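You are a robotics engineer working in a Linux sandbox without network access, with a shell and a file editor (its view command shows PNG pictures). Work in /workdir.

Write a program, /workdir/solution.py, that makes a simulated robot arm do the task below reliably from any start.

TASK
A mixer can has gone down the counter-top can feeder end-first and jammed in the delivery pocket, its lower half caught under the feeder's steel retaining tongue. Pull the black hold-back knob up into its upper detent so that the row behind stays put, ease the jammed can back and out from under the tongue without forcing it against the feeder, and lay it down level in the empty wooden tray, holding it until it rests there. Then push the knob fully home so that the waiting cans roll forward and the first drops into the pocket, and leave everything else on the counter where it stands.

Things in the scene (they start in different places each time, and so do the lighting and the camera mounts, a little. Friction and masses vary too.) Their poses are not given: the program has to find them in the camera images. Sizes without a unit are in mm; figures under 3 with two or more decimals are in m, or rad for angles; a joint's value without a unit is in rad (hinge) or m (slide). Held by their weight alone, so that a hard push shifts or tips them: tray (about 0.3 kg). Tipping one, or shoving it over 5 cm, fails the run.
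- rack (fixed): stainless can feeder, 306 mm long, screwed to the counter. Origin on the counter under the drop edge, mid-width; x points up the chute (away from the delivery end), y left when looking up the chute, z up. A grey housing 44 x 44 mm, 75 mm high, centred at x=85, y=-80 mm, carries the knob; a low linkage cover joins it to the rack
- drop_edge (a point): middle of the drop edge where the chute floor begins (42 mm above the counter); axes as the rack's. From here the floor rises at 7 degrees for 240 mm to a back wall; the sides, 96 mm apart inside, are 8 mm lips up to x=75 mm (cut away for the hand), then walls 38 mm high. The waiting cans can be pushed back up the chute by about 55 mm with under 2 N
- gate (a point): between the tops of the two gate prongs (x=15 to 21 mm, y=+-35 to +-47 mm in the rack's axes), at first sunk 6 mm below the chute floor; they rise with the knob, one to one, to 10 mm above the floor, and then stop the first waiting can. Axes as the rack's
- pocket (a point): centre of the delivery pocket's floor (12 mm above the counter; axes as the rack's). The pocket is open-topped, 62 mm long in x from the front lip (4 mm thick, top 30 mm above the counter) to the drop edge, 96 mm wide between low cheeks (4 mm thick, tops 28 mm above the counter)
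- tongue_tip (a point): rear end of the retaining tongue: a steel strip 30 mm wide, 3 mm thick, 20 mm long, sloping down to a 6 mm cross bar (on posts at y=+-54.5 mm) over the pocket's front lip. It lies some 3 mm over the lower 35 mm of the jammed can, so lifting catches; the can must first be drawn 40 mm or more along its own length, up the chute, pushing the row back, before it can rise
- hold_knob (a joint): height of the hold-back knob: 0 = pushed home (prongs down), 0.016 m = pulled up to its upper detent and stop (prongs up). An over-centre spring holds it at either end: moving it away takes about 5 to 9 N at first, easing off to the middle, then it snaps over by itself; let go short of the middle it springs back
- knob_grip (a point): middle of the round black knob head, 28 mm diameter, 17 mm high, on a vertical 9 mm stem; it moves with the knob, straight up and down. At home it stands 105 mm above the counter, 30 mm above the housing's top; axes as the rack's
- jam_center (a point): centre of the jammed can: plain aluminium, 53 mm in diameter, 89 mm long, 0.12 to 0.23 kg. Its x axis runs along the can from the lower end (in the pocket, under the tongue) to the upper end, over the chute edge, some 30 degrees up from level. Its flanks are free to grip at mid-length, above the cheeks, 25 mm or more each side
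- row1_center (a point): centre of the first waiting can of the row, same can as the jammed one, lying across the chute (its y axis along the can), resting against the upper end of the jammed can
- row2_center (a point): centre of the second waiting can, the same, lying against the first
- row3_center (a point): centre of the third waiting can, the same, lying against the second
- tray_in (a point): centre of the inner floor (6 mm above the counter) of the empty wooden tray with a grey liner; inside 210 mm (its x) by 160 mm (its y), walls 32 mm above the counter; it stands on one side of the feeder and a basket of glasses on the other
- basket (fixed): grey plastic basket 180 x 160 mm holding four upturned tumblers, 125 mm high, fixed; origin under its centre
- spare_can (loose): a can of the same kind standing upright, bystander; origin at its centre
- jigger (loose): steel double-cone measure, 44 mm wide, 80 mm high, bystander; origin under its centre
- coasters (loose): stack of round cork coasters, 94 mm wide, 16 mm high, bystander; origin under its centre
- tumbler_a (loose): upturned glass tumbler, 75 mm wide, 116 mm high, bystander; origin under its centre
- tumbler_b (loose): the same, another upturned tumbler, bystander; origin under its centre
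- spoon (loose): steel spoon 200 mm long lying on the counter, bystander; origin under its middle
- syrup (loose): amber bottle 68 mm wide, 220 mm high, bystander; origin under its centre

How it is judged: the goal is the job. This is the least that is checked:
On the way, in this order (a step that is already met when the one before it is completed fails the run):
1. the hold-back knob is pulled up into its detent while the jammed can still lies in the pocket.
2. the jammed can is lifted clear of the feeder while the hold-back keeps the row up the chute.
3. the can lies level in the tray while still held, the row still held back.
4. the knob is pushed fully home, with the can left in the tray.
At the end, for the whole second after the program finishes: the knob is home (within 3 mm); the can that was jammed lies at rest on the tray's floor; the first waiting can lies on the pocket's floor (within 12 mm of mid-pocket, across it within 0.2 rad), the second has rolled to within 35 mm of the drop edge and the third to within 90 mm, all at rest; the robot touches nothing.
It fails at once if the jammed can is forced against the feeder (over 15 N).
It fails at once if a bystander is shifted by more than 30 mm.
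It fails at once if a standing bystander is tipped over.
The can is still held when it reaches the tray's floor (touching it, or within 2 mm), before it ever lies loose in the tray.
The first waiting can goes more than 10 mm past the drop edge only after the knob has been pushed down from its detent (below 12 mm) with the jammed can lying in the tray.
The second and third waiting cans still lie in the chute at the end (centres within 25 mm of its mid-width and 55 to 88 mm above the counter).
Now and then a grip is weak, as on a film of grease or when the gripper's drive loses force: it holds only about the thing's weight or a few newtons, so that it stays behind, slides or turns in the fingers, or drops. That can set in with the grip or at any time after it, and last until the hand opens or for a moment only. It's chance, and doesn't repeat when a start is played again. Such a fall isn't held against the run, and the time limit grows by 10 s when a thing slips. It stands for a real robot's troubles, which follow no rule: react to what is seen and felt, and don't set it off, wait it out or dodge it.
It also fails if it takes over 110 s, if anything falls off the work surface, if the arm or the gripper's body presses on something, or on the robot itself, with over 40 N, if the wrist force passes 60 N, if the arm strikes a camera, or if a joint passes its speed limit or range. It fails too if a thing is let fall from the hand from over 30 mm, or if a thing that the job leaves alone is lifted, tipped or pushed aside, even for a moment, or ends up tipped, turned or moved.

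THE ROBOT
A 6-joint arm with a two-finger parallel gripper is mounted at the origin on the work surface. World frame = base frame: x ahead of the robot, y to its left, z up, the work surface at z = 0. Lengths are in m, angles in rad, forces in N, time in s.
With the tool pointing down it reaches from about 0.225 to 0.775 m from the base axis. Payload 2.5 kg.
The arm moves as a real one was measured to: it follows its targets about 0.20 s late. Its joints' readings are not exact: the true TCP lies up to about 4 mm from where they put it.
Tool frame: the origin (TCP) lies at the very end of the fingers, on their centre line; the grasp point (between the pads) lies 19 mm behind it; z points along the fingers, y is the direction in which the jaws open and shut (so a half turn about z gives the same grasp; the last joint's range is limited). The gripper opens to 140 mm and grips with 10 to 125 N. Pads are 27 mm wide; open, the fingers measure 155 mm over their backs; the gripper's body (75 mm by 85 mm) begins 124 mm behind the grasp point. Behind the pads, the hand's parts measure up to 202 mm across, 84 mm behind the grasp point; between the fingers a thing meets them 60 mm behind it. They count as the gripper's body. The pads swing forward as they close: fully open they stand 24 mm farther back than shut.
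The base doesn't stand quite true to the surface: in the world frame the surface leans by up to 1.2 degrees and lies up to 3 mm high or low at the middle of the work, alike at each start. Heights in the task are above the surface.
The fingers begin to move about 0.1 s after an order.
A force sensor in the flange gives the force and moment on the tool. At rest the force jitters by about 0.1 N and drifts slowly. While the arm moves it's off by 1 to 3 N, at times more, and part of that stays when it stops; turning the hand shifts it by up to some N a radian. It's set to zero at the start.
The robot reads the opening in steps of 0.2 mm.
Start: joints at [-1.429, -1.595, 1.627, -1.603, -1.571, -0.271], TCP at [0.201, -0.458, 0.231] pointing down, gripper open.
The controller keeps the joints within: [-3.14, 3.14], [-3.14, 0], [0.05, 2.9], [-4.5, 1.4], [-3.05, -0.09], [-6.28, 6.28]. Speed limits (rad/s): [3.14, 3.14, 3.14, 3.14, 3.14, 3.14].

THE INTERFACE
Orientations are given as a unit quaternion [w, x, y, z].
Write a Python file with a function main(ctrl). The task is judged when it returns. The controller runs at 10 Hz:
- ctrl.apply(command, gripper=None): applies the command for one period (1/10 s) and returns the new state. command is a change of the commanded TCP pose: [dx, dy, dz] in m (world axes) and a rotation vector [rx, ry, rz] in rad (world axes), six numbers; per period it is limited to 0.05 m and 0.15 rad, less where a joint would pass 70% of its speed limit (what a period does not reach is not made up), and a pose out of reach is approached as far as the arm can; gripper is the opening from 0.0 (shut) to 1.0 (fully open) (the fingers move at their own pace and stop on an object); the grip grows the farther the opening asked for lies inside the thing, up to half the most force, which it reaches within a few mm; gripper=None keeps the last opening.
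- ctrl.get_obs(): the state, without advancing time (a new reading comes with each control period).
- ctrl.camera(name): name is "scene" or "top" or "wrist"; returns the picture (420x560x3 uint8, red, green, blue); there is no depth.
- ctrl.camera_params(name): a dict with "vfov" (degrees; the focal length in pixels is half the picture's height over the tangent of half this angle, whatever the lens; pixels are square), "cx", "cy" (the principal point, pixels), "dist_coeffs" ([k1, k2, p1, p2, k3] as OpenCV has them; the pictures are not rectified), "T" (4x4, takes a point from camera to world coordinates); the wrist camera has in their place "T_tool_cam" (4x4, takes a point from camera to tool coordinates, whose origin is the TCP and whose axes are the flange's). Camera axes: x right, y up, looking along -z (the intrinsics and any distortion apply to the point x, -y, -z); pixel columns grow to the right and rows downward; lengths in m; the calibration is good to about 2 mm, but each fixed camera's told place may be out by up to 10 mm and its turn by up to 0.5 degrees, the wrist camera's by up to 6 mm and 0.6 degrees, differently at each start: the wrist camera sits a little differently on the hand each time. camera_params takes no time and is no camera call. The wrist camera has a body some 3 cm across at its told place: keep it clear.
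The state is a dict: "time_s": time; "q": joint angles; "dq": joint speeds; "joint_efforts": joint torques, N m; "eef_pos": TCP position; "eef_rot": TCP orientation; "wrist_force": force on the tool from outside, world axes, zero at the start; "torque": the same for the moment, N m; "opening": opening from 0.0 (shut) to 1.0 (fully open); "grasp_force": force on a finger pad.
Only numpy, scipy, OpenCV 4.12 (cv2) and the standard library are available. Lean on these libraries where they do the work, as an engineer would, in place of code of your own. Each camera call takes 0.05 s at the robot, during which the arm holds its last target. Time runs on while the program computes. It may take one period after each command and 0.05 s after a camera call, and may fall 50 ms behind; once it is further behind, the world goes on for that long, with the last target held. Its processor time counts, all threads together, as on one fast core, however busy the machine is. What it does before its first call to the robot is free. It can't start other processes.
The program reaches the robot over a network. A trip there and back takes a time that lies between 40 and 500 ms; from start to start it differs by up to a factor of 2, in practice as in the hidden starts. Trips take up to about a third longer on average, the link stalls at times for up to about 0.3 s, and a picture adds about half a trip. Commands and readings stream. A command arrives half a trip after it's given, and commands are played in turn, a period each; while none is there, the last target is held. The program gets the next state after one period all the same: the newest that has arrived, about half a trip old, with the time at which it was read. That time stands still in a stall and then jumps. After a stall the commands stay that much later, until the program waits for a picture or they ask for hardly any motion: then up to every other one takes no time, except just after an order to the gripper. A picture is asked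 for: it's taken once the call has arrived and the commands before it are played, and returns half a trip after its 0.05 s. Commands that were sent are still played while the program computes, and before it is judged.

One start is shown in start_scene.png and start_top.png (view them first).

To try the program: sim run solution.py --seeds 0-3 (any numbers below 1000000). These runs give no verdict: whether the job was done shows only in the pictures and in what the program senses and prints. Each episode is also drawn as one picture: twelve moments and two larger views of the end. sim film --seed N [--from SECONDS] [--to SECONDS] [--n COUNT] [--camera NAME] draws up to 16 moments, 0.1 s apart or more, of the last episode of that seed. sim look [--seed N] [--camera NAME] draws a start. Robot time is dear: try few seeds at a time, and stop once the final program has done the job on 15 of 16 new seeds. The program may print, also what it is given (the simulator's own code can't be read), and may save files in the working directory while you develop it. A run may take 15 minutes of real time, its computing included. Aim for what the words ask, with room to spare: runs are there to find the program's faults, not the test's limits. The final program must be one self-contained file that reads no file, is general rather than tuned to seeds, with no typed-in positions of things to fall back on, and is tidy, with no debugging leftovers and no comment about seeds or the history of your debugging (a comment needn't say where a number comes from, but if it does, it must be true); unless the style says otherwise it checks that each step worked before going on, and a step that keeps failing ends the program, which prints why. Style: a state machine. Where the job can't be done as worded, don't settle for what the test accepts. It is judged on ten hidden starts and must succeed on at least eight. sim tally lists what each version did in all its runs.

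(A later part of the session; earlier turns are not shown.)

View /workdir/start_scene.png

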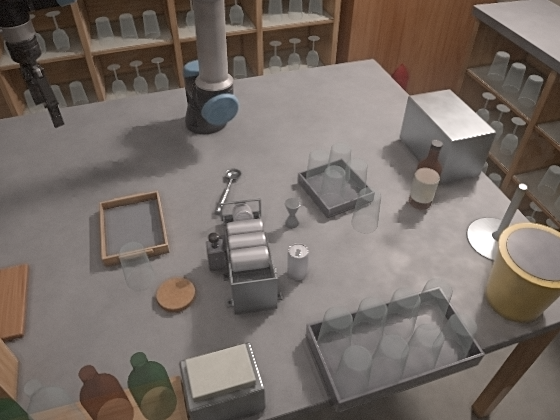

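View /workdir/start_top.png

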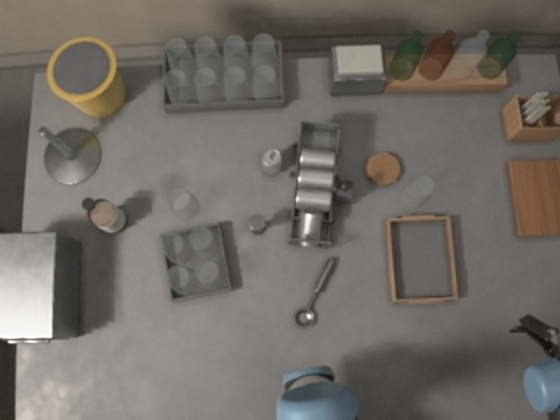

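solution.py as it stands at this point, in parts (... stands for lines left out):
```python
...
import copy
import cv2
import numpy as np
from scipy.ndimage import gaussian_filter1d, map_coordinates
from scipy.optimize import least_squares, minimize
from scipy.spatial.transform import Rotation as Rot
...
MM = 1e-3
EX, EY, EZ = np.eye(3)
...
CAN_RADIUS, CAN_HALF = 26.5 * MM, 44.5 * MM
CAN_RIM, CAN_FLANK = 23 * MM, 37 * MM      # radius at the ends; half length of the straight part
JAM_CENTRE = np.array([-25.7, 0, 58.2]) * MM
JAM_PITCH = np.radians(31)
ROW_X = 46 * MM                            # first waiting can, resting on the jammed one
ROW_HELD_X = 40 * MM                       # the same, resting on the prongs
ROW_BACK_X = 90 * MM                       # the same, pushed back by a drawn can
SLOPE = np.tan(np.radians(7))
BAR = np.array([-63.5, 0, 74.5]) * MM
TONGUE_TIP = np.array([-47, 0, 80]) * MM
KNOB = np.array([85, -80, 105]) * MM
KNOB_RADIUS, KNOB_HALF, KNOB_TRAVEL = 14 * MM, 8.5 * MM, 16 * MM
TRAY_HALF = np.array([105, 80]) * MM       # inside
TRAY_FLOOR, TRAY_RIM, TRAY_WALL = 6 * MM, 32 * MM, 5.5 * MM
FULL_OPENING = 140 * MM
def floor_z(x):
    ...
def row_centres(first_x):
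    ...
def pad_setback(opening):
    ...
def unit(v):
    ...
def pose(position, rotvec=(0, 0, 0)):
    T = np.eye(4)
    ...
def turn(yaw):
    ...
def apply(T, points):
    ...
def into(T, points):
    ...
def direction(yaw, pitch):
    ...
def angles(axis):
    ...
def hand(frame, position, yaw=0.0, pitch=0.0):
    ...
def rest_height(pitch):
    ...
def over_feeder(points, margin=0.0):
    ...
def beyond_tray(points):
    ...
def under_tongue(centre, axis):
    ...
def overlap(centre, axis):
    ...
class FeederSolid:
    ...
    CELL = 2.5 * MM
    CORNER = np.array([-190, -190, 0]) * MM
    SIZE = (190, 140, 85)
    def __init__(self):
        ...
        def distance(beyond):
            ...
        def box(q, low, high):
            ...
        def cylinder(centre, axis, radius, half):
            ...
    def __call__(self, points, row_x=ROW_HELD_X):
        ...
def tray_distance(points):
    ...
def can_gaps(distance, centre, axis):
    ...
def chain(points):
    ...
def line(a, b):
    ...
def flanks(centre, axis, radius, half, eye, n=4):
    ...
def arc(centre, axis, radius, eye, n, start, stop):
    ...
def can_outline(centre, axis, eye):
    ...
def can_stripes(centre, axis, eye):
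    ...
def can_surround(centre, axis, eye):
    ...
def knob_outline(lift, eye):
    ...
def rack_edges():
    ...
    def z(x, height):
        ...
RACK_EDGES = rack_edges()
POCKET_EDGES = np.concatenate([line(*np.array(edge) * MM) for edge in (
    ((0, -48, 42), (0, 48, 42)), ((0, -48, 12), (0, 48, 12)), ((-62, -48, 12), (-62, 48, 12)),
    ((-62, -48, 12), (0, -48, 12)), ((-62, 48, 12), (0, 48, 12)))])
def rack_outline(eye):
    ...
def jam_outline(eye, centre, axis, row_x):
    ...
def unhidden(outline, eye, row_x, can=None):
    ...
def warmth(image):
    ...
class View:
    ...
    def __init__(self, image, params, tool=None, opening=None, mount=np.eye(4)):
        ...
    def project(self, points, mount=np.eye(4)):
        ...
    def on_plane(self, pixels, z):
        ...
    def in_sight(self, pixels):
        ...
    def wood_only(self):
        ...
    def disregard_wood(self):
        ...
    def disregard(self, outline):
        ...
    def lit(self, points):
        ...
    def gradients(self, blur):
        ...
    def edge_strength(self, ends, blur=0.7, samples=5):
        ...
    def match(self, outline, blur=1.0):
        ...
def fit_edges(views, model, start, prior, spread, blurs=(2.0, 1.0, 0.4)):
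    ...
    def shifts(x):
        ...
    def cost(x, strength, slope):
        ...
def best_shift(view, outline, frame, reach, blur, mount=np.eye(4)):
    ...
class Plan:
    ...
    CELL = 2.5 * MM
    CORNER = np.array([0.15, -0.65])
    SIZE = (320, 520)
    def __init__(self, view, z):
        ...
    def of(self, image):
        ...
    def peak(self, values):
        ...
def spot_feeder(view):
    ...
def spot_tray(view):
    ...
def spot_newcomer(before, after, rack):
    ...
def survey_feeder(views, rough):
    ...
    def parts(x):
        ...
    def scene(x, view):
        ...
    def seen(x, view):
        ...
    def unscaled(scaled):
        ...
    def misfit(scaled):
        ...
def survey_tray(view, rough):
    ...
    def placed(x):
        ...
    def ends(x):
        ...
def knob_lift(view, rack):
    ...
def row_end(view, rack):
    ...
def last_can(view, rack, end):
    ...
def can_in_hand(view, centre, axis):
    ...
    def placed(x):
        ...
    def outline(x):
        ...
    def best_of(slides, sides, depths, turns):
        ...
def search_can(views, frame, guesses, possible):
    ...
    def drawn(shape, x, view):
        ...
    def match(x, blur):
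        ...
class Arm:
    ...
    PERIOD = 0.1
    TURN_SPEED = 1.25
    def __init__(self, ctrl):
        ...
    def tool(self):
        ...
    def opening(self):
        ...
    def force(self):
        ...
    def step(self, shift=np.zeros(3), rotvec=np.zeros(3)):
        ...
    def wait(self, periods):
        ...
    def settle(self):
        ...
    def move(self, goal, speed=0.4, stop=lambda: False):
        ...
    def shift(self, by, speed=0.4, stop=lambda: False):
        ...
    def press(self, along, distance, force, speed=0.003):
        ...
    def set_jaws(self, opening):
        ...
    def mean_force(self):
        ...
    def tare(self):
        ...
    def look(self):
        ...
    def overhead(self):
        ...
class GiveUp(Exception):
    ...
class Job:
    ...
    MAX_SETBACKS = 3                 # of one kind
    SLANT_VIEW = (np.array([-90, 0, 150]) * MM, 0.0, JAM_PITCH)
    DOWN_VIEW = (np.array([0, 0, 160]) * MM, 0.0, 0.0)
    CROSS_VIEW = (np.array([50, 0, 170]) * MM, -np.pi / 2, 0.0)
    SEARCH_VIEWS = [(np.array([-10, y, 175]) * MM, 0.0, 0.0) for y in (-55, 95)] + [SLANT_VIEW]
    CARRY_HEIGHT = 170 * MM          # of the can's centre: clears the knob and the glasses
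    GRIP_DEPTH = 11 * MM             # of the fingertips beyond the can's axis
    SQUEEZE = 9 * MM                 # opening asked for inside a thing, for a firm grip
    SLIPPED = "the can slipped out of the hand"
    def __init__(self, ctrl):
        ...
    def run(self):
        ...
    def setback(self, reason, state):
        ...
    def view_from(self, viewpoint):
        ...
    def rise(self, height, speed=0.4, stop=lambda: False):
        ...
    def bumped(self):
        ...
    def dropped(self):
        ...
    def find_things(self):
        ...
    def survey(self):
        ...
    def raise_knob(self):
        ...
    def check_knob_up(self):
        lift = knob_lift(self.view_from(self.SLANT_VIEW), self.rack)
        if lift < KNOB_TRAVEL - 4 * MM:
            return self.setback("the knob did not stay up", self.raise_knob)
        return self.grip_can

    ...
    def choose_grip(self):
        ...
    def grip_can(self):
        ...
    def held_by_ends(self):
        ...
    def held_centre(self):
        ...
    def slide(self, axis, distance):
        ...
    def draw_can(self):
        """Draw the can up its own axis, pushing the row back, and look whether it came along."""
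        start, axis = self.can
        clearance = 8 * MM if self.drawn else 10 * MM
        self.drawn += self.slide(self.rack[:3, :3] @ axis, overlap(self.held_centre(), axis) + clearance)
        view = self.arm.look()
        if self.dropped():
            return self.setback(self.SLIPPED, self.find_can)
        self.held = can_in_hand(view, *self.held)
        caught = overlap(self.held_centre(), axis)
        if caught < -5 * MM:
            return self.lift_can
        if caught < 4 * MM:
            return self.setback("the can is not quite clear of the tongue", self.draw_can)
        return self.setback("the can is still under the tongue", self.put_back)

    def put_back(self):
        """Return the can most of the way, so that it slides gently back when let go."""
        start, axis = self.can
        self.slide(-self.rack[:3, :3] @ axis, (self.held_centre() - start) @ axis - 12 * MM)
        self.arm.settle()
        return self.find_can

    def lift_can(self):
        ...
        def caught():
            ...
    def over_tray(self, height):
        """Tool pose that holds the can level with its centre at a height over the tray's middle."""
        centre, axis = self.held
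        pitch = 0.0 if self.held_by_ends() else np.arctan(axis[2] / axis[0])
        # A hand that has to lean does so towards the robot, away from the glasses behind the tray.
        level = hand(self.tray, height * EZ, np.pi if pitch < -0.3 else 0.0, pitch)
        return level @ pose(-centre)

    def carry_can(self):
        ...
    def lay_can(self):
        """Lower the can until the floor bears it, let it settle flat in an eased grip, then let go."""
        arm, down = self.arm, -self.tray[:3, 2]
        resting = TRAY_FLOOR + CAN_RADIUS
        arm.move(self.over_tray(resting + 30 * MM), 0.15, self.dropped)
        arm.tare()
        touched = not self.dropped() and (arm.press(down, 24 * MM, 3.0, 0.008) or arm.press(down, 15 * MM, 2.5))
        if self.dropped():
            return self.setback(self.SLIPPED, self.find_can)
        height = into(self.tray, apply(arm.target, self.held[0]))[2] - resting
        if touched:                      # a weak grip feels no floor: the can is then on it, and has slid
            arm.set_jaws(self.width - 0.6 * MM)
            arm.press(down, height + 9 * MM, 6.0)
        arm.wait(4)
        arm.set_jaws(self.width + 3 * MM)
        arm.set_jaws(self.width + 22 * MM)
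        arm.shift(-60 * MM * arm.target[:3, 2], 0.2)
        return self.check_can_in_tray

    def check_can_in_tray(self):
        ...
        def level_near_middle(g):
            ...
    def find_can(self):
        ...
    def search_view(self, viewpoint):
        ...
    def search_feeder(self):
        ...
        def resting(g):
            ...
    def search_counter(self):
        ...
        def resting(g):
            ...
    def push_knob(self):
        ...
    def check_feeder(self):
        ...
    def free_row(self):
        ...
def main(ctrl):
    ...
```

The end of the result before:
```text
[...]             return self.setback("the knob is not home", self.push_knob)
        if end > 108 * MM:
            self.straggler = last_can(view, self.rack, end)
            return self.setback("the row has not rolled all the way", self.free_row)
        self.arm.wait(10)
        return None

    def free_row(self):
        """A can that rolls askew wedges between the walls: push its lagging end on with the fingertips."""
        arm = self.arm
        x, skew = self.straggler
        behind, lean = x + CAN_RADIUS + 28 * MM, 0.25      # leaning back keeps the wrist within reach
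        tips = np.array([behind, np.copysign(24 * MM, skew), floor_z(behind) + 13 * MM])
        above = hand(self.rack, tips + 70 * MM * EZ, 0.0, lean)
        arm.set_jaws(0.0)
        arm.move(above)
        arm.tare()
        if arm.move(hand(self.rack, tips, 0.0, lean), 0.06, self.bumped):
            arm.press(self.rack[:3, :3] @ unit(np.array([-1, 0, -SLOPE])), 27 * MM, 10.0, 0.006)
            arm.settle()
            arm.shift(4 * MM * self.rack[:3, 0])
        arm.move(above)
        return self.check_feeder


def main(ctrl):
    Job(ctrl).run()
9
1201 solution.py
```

```bash
cd /workdir; python3 - <<'E'
s=open('solution.py').read()
def rep(a,b):
    global s
    assert s.count(a)==1,a
    s=s.replace(a,b)
rep("if lift < KNOB_TRAVEL - 4 * MM:","if lift < KNOB_TRAVEL / 2:         # the spring lets it rest only at either end")
rep("np.pi if pitch < -0.3 else","np.pi if pitch < -0.45 else")
rep('''        start, axis = self.can
        clearance''','''        axis = self.can[1]
        clearance''')
rep("# A hand that has to lean does so","# A hand that has to lean far does so")
rep('''        if touched:                      # a weak grip feels no floor: the can is then on it, and has slid
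''','''        # With a weak grip no floor is felt: the can has then met it and slid up between the pads.
        if touched:
''')
open('solution.py','w').write(s)
E
awk 'length>120{print NR": "$0}' solution.py; sed -n '1,/^def spot_feeder/p' solution.py | head -330; grep -c '^def \|^class ' solution.py; grep '^def \|^class ' solution.py | sort | uniq -d
```

```text
146:             return distance(np.stack([abs(along) - half, np.linalg.norm(p - centre - along[..., None] * axis, axis=-1) - radius], -1))
160:         rack = map_coordinates(self.grid, np.moveaxis((points - self.CORNER) / self.CELL, -1, 0), order=1, mode="nearest")
178:         gaps.append(np.minimum((distance(spine) - [CAN_RADIUS, CAN_RADIUS, 16.5 * MM]).min(-1), distance(corners).min(-1) - 8 * MM))
555:     for (x, y), z, sense in ((TRAY_HALF, TRAY_FLOOR, -1), (TRAY_HALF, TRAY_RIM, -1), (TRAY_HALF + TRAY_WALL, TRAY_RIM, 1)):
594:     x, skew = (a.ravel() for a in np.meshgrid(end - CAN_RADIUS + np.arange(-10, 8) * MM, np.radians(np.arange(-12, 13))))
639:         return possible(x) * sum(weight * v.match(drawn(shape, x, v), blur) for shape, weight in cues for v in views) / len(views)
710:         duration = max(1.5 * distance / speed, 1.5 * np.linalg.norm(rotvec) / self.TURN_SPEED, 2 * np.sqrt(distance), 0.2)
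1062:         x, y, yaw = np.meshgrid(np.arange(-48, 49, 6) * MM, np.arange(-36, 37, 4) * MM, np.radians([-8, 0, 8, 82, 90, 98]))
1135:         guesses = random.uniform([-0.06, -0.06, -0.004, 0, 0], [0.06, 0.06, 0.012, np.pi, 0], (14000, 5)) + np.r_[spot, 0, 0]
"""Clear a jammed can from a counter-top can feeder.

The overhead camera finds the feeder and the tray. A model of the feeder's edges,
fitted to three wrist views, then gives its exact pose, the can's pose and the wrist
camera's mounting error. A state machine (class Job) raises the knob, draws the can
out, lays it in the tray and pushes the knob home, checking each step by sight or touch.
"""
import copy

import cv2
import numpy as np
from scipy.ndimage import gaussian_filter1d, map_coordinates
from scipy.optimize import least_squares, minimize
from scipy.spatial.transform import Rotation as Rot

cv2.setNumThreads(1)

MM = 1e-3
EX, EY, EZ = np.eye(3)

# ---------------------------------------------------------------- dimensions
# Points on the feeder are in the rack's own axes.

CAN_RADIUS, CAN_HALF = 26.5 * MM, 44.5 * MM
CAN_RIM, CAN_FLANK = 23 * MM, 37 * MM      # radius at the ends; half length of the straight part
JAM_CENTRE = np.array([-25.7, 0, 58.2]) * MM
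JAM_PITCH = np.radians(31)
ROW_X = 46 * MM                            # first waiting can, resting on the jammed one
ROW_HELD_X = 40 * MM                       # the same, resting on the prongs
ROW_BACK_X = 90 * MM                       # the same, pushed back by a drawn can
SLOPE = np.tan(np.radians(7))
BAR = np.array([-63.5, 0, 74.5]) * MM
TONGUE_TIP = np.array([-47, 0, 80]) * MM
KNOB = np.array([85, -80, 105]) * MM
KNOB_RADIUS, KNOB_HALF, KNOB_TRAVEL = 14 * MM, 8.5 * MM, 16 * MM
TRAY_HALF = np.array([105, 80]) * MM       # inside
TRAY_FLOOR, TRAY_RIM, TRAY_WALL = 6 * MM, 32 * MM, 5.5 * MM
FULL_OPENING = 140 * MM


def floor_z(x):
    """Height of the chute floor."""
    return 42 * MM + SLOPE * x


def row_centres(first_x):
    x = first_x + np.arange(3) * 2 * CAN_RADIUS / np.hypot(1, SLOPE)
    return np.stack([x, 0 * x, floor_z(x) + CAN_RADIUS * np.hypot(1, SLOPE)], -1)


def pad_setback(opening):
    """About how far the fingertips stand behind the TCP at an opening."""
    return 24 * MM * (opening / FULL_OPENING) ** 2.5


# ------------------------------------------------------------------ geometry

def unit(v):
    return v / (np.linalg.norm(v, axis=-1, keepdims=True) + 1e-12)


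def pose(position, rotvec=(0, 0, 0)):
    T = np.eye(4)
    T[:3, :3] = Rot.from_rotvec(rotvec).as_matrix()
    T[:3, 3] = position
    return T


def turn(yaw):
    return pose((0, 0, 0), yaw * EZ)


def apply(T, points):
    return points @ T[:3, :3].T + T[:3, 3]


def into(T, points):
    """Points in the axes of frame T."""
    return (points - T[:3, 3]) @ T[:3, :3]


def direction(yaw, pitch):
    yaw, pitch = np.broadcast_arrays(yaw, pitch)
    return np.stack([np.cos(yaw) * np.cos(pitch), np.sin(yaw) * np.cos(pitch), np.sin(pitch)], -1)


def angles(axis):
    """Yaw and pitch of a unit vector."""
    return np.arctan2(axis[1], axis[0]), np.arcsin(np.clip(axis[2], -1, 1))


def hand(frame, position, yaw=0.0, pitch=0.0):
    """Tool pose in a frame: fingers downward, jaws level, the camera's side along direction(yaw, pitch)."""
    return frame @ pose(position, Rot.from_euler("ZYX", [yaw, -pitch, np.pi]).as_rotvec())


def rest_height(pitch):
    """Height of a can's centre above its lowest point."""
    return CAN_RADIUS * np.cos(pitch) + CAN_HALF * abs(np.sin(pitch))


def over_feeder(points, margin=0.0):
    """Whether points (rack axes) lie over the feeder or its knob housing."""
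    x, y = points[..., 0], points[..., 1]
    return (((abs(x - 89 * MM) < 155 * MM + margin) & (abs(y) < 54 * MM + margin))
            | ((abs(x - KNOB[0]) < 22 * MM + margin) & (abs(y - KNOB[1]) < 22 * MM + margin)))


def beyond_tray(points):
    """How far points (tray axes) lie outside the tray's inner walls; negative inside."""
    return np.max(abs(points[..., :2]) - TRAY_HALF, -1)


def under_tongue(centre, axis):
    """Whether a can (rack axes, axis upward) lies where the tongue would catch it if it were lifted."""
    above = (TONGUE_TIP - centre) @ np.cross(axis, EY)
    return axis[0] > 0 and 0 < above < 2 * CAN_RADIUS and abs(centre[1]) < 48 * MM and overlap(centre, axis) > 0


def overlap(centre, axis):
    """How far a can must move up its own axis until its lower end passes the tongue's tip."""
    return (TONGUE_TIP - centre) @ axis + CAN_HALF


# -------------------------------------------------------------------- solids

class FeederSolid:
    """Distance (negative inside) from points in rack axes to the feeder, knob up, and to the row."""
    CELL = 2.5 * MM
    CORNER = np.array([-190, -190, 0]) * MM
    SIZE = (190, 140, 85)

    def __init__(self):
        p = np.moveaxis(np.indices(self.SIZE, np.float32), 0, -1) * self.CELL + self.CORNER
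        sloped = p - (floor_z(p[..., :1]) * EZ)
        mirrored, sloped = (np.stack([q[..., 0], abs(q[..., 1]), q[..., 2]], -1) for q in (p, sloped))

        def distance(beyond):
            return np.linalg.norm(np.maximum(beyond, 0), axis=-1) + np.minimum(beyond.max(-1), 0)

        def box(q, low, high):
            return distance(np.maximum(np.multiply(low, MM) - q, q - np.multiply(high, MM)))

        def cylinder(centre, axis, radius, half):
            along = (p - centre) @ axis
            return distance(np.stack([abs(along) - half, np.linalg.norm(p - centre - along[..., None] * axis, axis=-1) - radius], -1))

        self.grid = np.min([
            box(p, (-66, -52, -20), (0, 52, 12)), box(p, (-66, -52, -20), (-62, 52, 30)),           # pocket, front lip
            box(mirrored, (-66, 48, -20), (0, 52, 28)), box(mirrored, (-66, 52, -20), (-61, 57, 77)),  # cheeks, posts
            cylinder(BAR, EY, 3 * MM, 57 * MM), box(p, (-63, -15, 75), (-47, 15, 80)),              # bar, tongue
            box(sloped, (0, -52, -90), (244, 52, 0)), box(sloped, (15, 35, -9), (21, 47, 10)),      # chute, prongs
            box(sloped, (0, 48, -9), (75, 52, 8)), box(sloped, (75, 48, -9), (244, 52, 38)),        # lips, walls
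            box(p, (63, -102, -20), (107, -58, 75)), box(p, (5, -75, -20), (63, -52, 15)),          # housing, cover
            cylinder(KNOB + KNOB_TRAVEL * EZ, EZ, KNOB_RADIUS, KNOB_HALF)], 0).astype(np.float32)

    def __call__(self, points, row_x=ROW_HELD_X):
        x, y, z = np.moveaxis(points, -1, 0)
        row = np.min([np.hypot(x - c[0], z - c[2]) for c in row_centres(row_x)], 0) - CAN_RADIUS
        rack = map_coordinates(self.grid, np.moveaxis((points - self.CORNER) / self.CELL, -1, 0), order=1, mode="nearest")
        return np.minimum(rack, np.maximum(row, abs(y) - CAN_HALF))


def tray_distance(points):
    """Distance from points (tray axes) to the tray's walls; negative inside."""
    return np.maximum(abs(beyond_tray(points) - TRAY_WALL / 2) - TRAY_WALL / 2, points[..., 2] - TRAY_RIM)


def can_gaps(distance, centre, axis):
    """How far each half of a can (..., 2) stands off a solid; the can is taken as a cluster of balls."""
    side = unit(np.cross(axis, EZ + 1e-3))
    t = np.arange(8)[:, None] * np.pi / 4
    ring = (CAN_RADIUS - 8 * MM) * (np.cos(t) * side[..., None, :] + np.sin(t) * np.cross(axis, side)[..., None, :])
    gaps = []
    for sense in (-1, 1):
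        spine = centre[..., None, :] + sense * np.array([[0], [18], [28]]) * MM * axis[..., None, :]
        corners = (centre + sense * (CAN_HALF - 8 * MM) * axis)[..., None, :] + ring
        gaps.append(np.minimum((distance(spine) - [CAN_RADIUS, CAN_RADIUS, 16.5 * MM]).min(-1), distance(corners).min(-1) - 8 * MM))
    return np.stack(gaps, -1)


# ------------------------------------------------------------------ outlines
# An outline is an array (..., n, 2, 3) of short straight pieces.

def chain(points):
    return np.stack([points[..., :-1, :], points[..., 1:, :]], -2)


def line(a, b):
    return chain(np.linspace(a, b, max(1, round(np.linalg.norm(np.subtract(b, a)) / (18 * MM))) + 1))


def flanks(centre, axis, radius, half, eye, n=4):
    """The two straight edges of a cylinder's silhouette."""
    to_eye = eye - centre
    to_eye = to_eye - axis * np.sum(to_eye * axis, -1, keepdims=True)
    sine = radius / np.maximum(np.linalg.norm(to_eye, axis=-1, keepdims=True), radius)
    front = unit(to_eye)
    side = np.cross(axis, front) * np.sqrt(1 - sine ** 2)
    along = np.linspace(-half, half, n + 1)[:, None] * axis[..., None, :]
    return np.concatenate([chain((centre + radius * (front * sine + s * side))[..., None, :] + along)
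                           for s in (-1, 1)], -3)


def arc(centre, axis, radius, eye, n, start, stop):
    """Part of a circle about the axis; angle 0 is the point nearest the eye."""
    side = unit(np.cross(axis, eye - centre))
    front = np.cross(side, axis)
    t = np.linspace(start, stop, n + 1)[:, None]
    return chain(centre[..., None, :] + radius * (np.cos(t) * front[..., None, :] + np.sin(t) * side[..., None, :]))


def can_outline(centre, axis, eye):
    """Flanks, the whole rim of the end that faces the eye and the near part of the other."""
    axis = axis * np.where(np.sum((eye - centre) * axis, -1, keepdims=True) < 0, -1, 1)
    return np.concatenate([flanks(centre, axis, CAN_RADIUS - 0.3 * MM, CAN_FLANK, eye),
                           arc(centre + CAN_HALF * axis, axis, CAN_RIM, eye, 10, -np.pi, np.pi),
                           arc(centre - CAN_HALF * axis, axis, CAN_RIM, eye, 4, -1.2, 1.2)], -3)


def can_stripes(centre, axis, eye):
    """Lines along the side that faces the eye: the shiny metal's highlights run this way."""
    around = arc(centre, axis, CAN_RADIUS, eye, 6, -0.9, 1.26)[..., 0, :]
    along = np.linspace(-CAN_FLANK, CAN_FLANK, 3)[:, None] * axis[..., None, None, :]
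    return chain(around[..., None, :] + along).reshape(*centre.shape[:-1], -1, 2, 3)


def can_surround(centre, axis, eye):
    """Lines just outside the flanks, where the highlights should have ended."""
    return np.concatenate([flanks(centre, axis, CAN_RADIUS + gap * MM, CAN_FLANK, eye, 1) for gap in (5, 9)], -3)


def knob_outline(lift, eye):
    centre = KNOB + np.multiply.outer(lift, EZ)
    axis = np.broadcast_to(EZ, centre.shape)
    return np.concatenate([arc(centre + 7 * MM * EZ, axis, 13 * MM, eye, 8, np.pi / 2, 3 * np.pi / 2),
                           arc(centre - 5 * MM * EZ, axis, 13 * MM, eye, 6, -np.pi / 2, np.pi / 2)], -3)


def rack_edges():
    """The feeder's sharp edges that show from above."""
    def z(x, height):
        return floor_z(x * MM) / MM + height

    edges = [((64, y, 74), (106, y, 74)) for y in (-101, -59)]                   # knob housing
    edges += [((x, -101, 74), (x, -59, 74)) for x in (63.5, 106.5)]
    edges += [((x, -48, 30), (x, 48, 30)) for x in (-66, -62)]                   # front lip
    edges += [((x, -52, 122), (x, 52, 122)) for x in (240, 244)]                 # back wall
    edges += [((-47, -15, 80), (-47, 15, 80))]                                   # tongue
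    for y in (-52, -48, 48, 52):
        edges += [((75, y, z(75, 38)), (238, y, z(238, 38))),                    # walls
                  ((0, y, z(0, 8)), (75, y, z(75, 8))),                          # lips
                  ((-62, y, 28), (0, y, 28))]                                    # cheeks
    return np.concatenate([line(*np.array(edge) * MM) for edge in edges])


RACK_EDGES = rack_edges()
POCKET_EDGES = np.concatenate([line(*np.array(edge) * MM) for edge in (
    ((0, -48, 42), (0, 48, 42)), ((0, -48, 12), (0, 48, 12)), ((-62, -48, 12), (-62, 48, 12)),
    ((-62, -48, 12), (0, -48, 12)), ((-62, 48, 12), (0, 48, 12)))])


def rack_outline(eye):
    return np.concatenate([RACK_EDGES, flanks(BAR, EY, 3 * MM, 54 * MM, eye, 6)])


def jam_outline(eye, centre, axis, row_x):
    """The feeder as it is found: knob home, can jammed, the row behind it."""
    row = [flanks(c, EY, CAN_RADIUS, CAN_FLANK, eye) for c in row_centres(row_x)]
    return np.concatenate([rack_outline(eye), knob_outline(0.0, eye), can_outline(centre, axis, eye), *row])


def unhidden(outline, eye, row_x, can=None):
    """Which pieces the feeder, the row and one more can (centre, axis) leave in sight."""
    start = outline.mean(-2)
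    p = start[:, None] + unit(eye - start)[:, None] * np.arange(3, 130, 2.0)[:, None] * MM
    x, y, z = np.moveaxis(p, -1, 0)
    side = floor_z(x) + np.where(x > 75 * MM, 38 * MM, 8 * MM)
    solid = (x > 0) & (x < 240 * MM) & (abs(y) < 52 * MM) & (z < np.where(abs(y) > 48 * MM, side, floor_z(x)))
    solid |= (abs(x - KNOB[0]) < 22 * MM) & (abs(y - KNOB[1]) < 22 * MM) & (z < 74 * MM)
    cans = [(c, EY) for c in row_centres(row_x)] + ([can] if can else [])
    cylinders = [(c, a, CAN_RADIUS - MM, CAN_HALF - MM) for c, a in cans]
    cylinders += [(KNOB, EZ, 12 * MM, 5 * MM), (BAR, EY, 2.7 * MM, 57 * MM)]
    for centre, axis, radius, half in cylinders:
        along = (p - centre) @ axis
        solid |= (abs(along) < half) & (np.sum((p - centre) ** 2, -1) - along ** 2 < radius ** 2)
    return ~solid.any(1)


# -------------------------------------------------------------------- vision

def warmth(image):
    """High on wood, near zero on everything grey, in light or shade."""
    red, _, blue = np.moveaxis(image.astype(np.float32), -1, 0)
    return (red - blue) / (red + blue + 20)


class View:
    """A picture with its camera; `tool` and `opening` describe the hand for a wrist picture."""

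    def __init__(self, image, params, tool=None, opening=None, mount=np.eye(4)):
        self.image, self.tool, self.opening = image, tool, opening
        focal = image.shape[0] / 2 / np.tan(np.radians(params["vfov"]) / 2)
        self.K = np.array([[focal, 0, params["cx"]], [0, focal, params["cy"]], [0, 0, 1]])
        self.distortion = np.asarray(params["dist_coeffs"], float)
        self.T = np.asarray(params["T"]) if tool is None else tool @ params["T_tool_cam"] @ mount
        self.eye = self.T[:3, 3]
        self.shade = np.log(cv2.cvtColor(image, cv2.COLOR_RGB2GRAY).astype(np.float32) + 20)
        self.heed = np.ones(self.shade.shape, np.float32)
        self.one_sided = False
        self._gradients = {}

    def project(self, points, mount=np.eye(4)):
        q = into(self.T @ mount, points)
        n = q[..., :2] * [1, -1] / np.maximum(-q[..., 2:], 0.02)
        r2 = np.minimum(n[..., :1] ** 2 + n[..., 1:] ** 2, 1.5)
        k1, k2, p1, p2, k3 = self.distortion
        scale = 1 + r2 * (k1 + r2 * (k2 + r2 * k3)) + 2 * (p2 * n[..., :1] + p1 * n[..., 1:])
        return (n * scale + r2 * [p2, p1]) * self.K[0, 0] + self.K[:2, 2]

    def on_plane(self, pixels, z):
        n = cv2.undistortPoints(np.asarray(pixels, float).reshape(-1, 1, 2), self.K, self.distortion)[:, 0]
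        rays = np.c_[n[:, 0], -n[:, 1], -np.ones(len(n))] @ self.T[:3, :3].T
        return self.eye + rays * ((z - self.eye[2]) / rays[:, 2:])

    def in_sight(self, pixels):
        """Inside the wrist picture and not behind the fingers."""
        u, v = pixels[..., 0], pixels[..., 1]
        y, z = self.opening / 2, -pad_setback(self.opening)
        left, right = self.project(apply(self.tool, np.array([[14 * MM, -y, z], [14 * MM, y, z]])))
50
```

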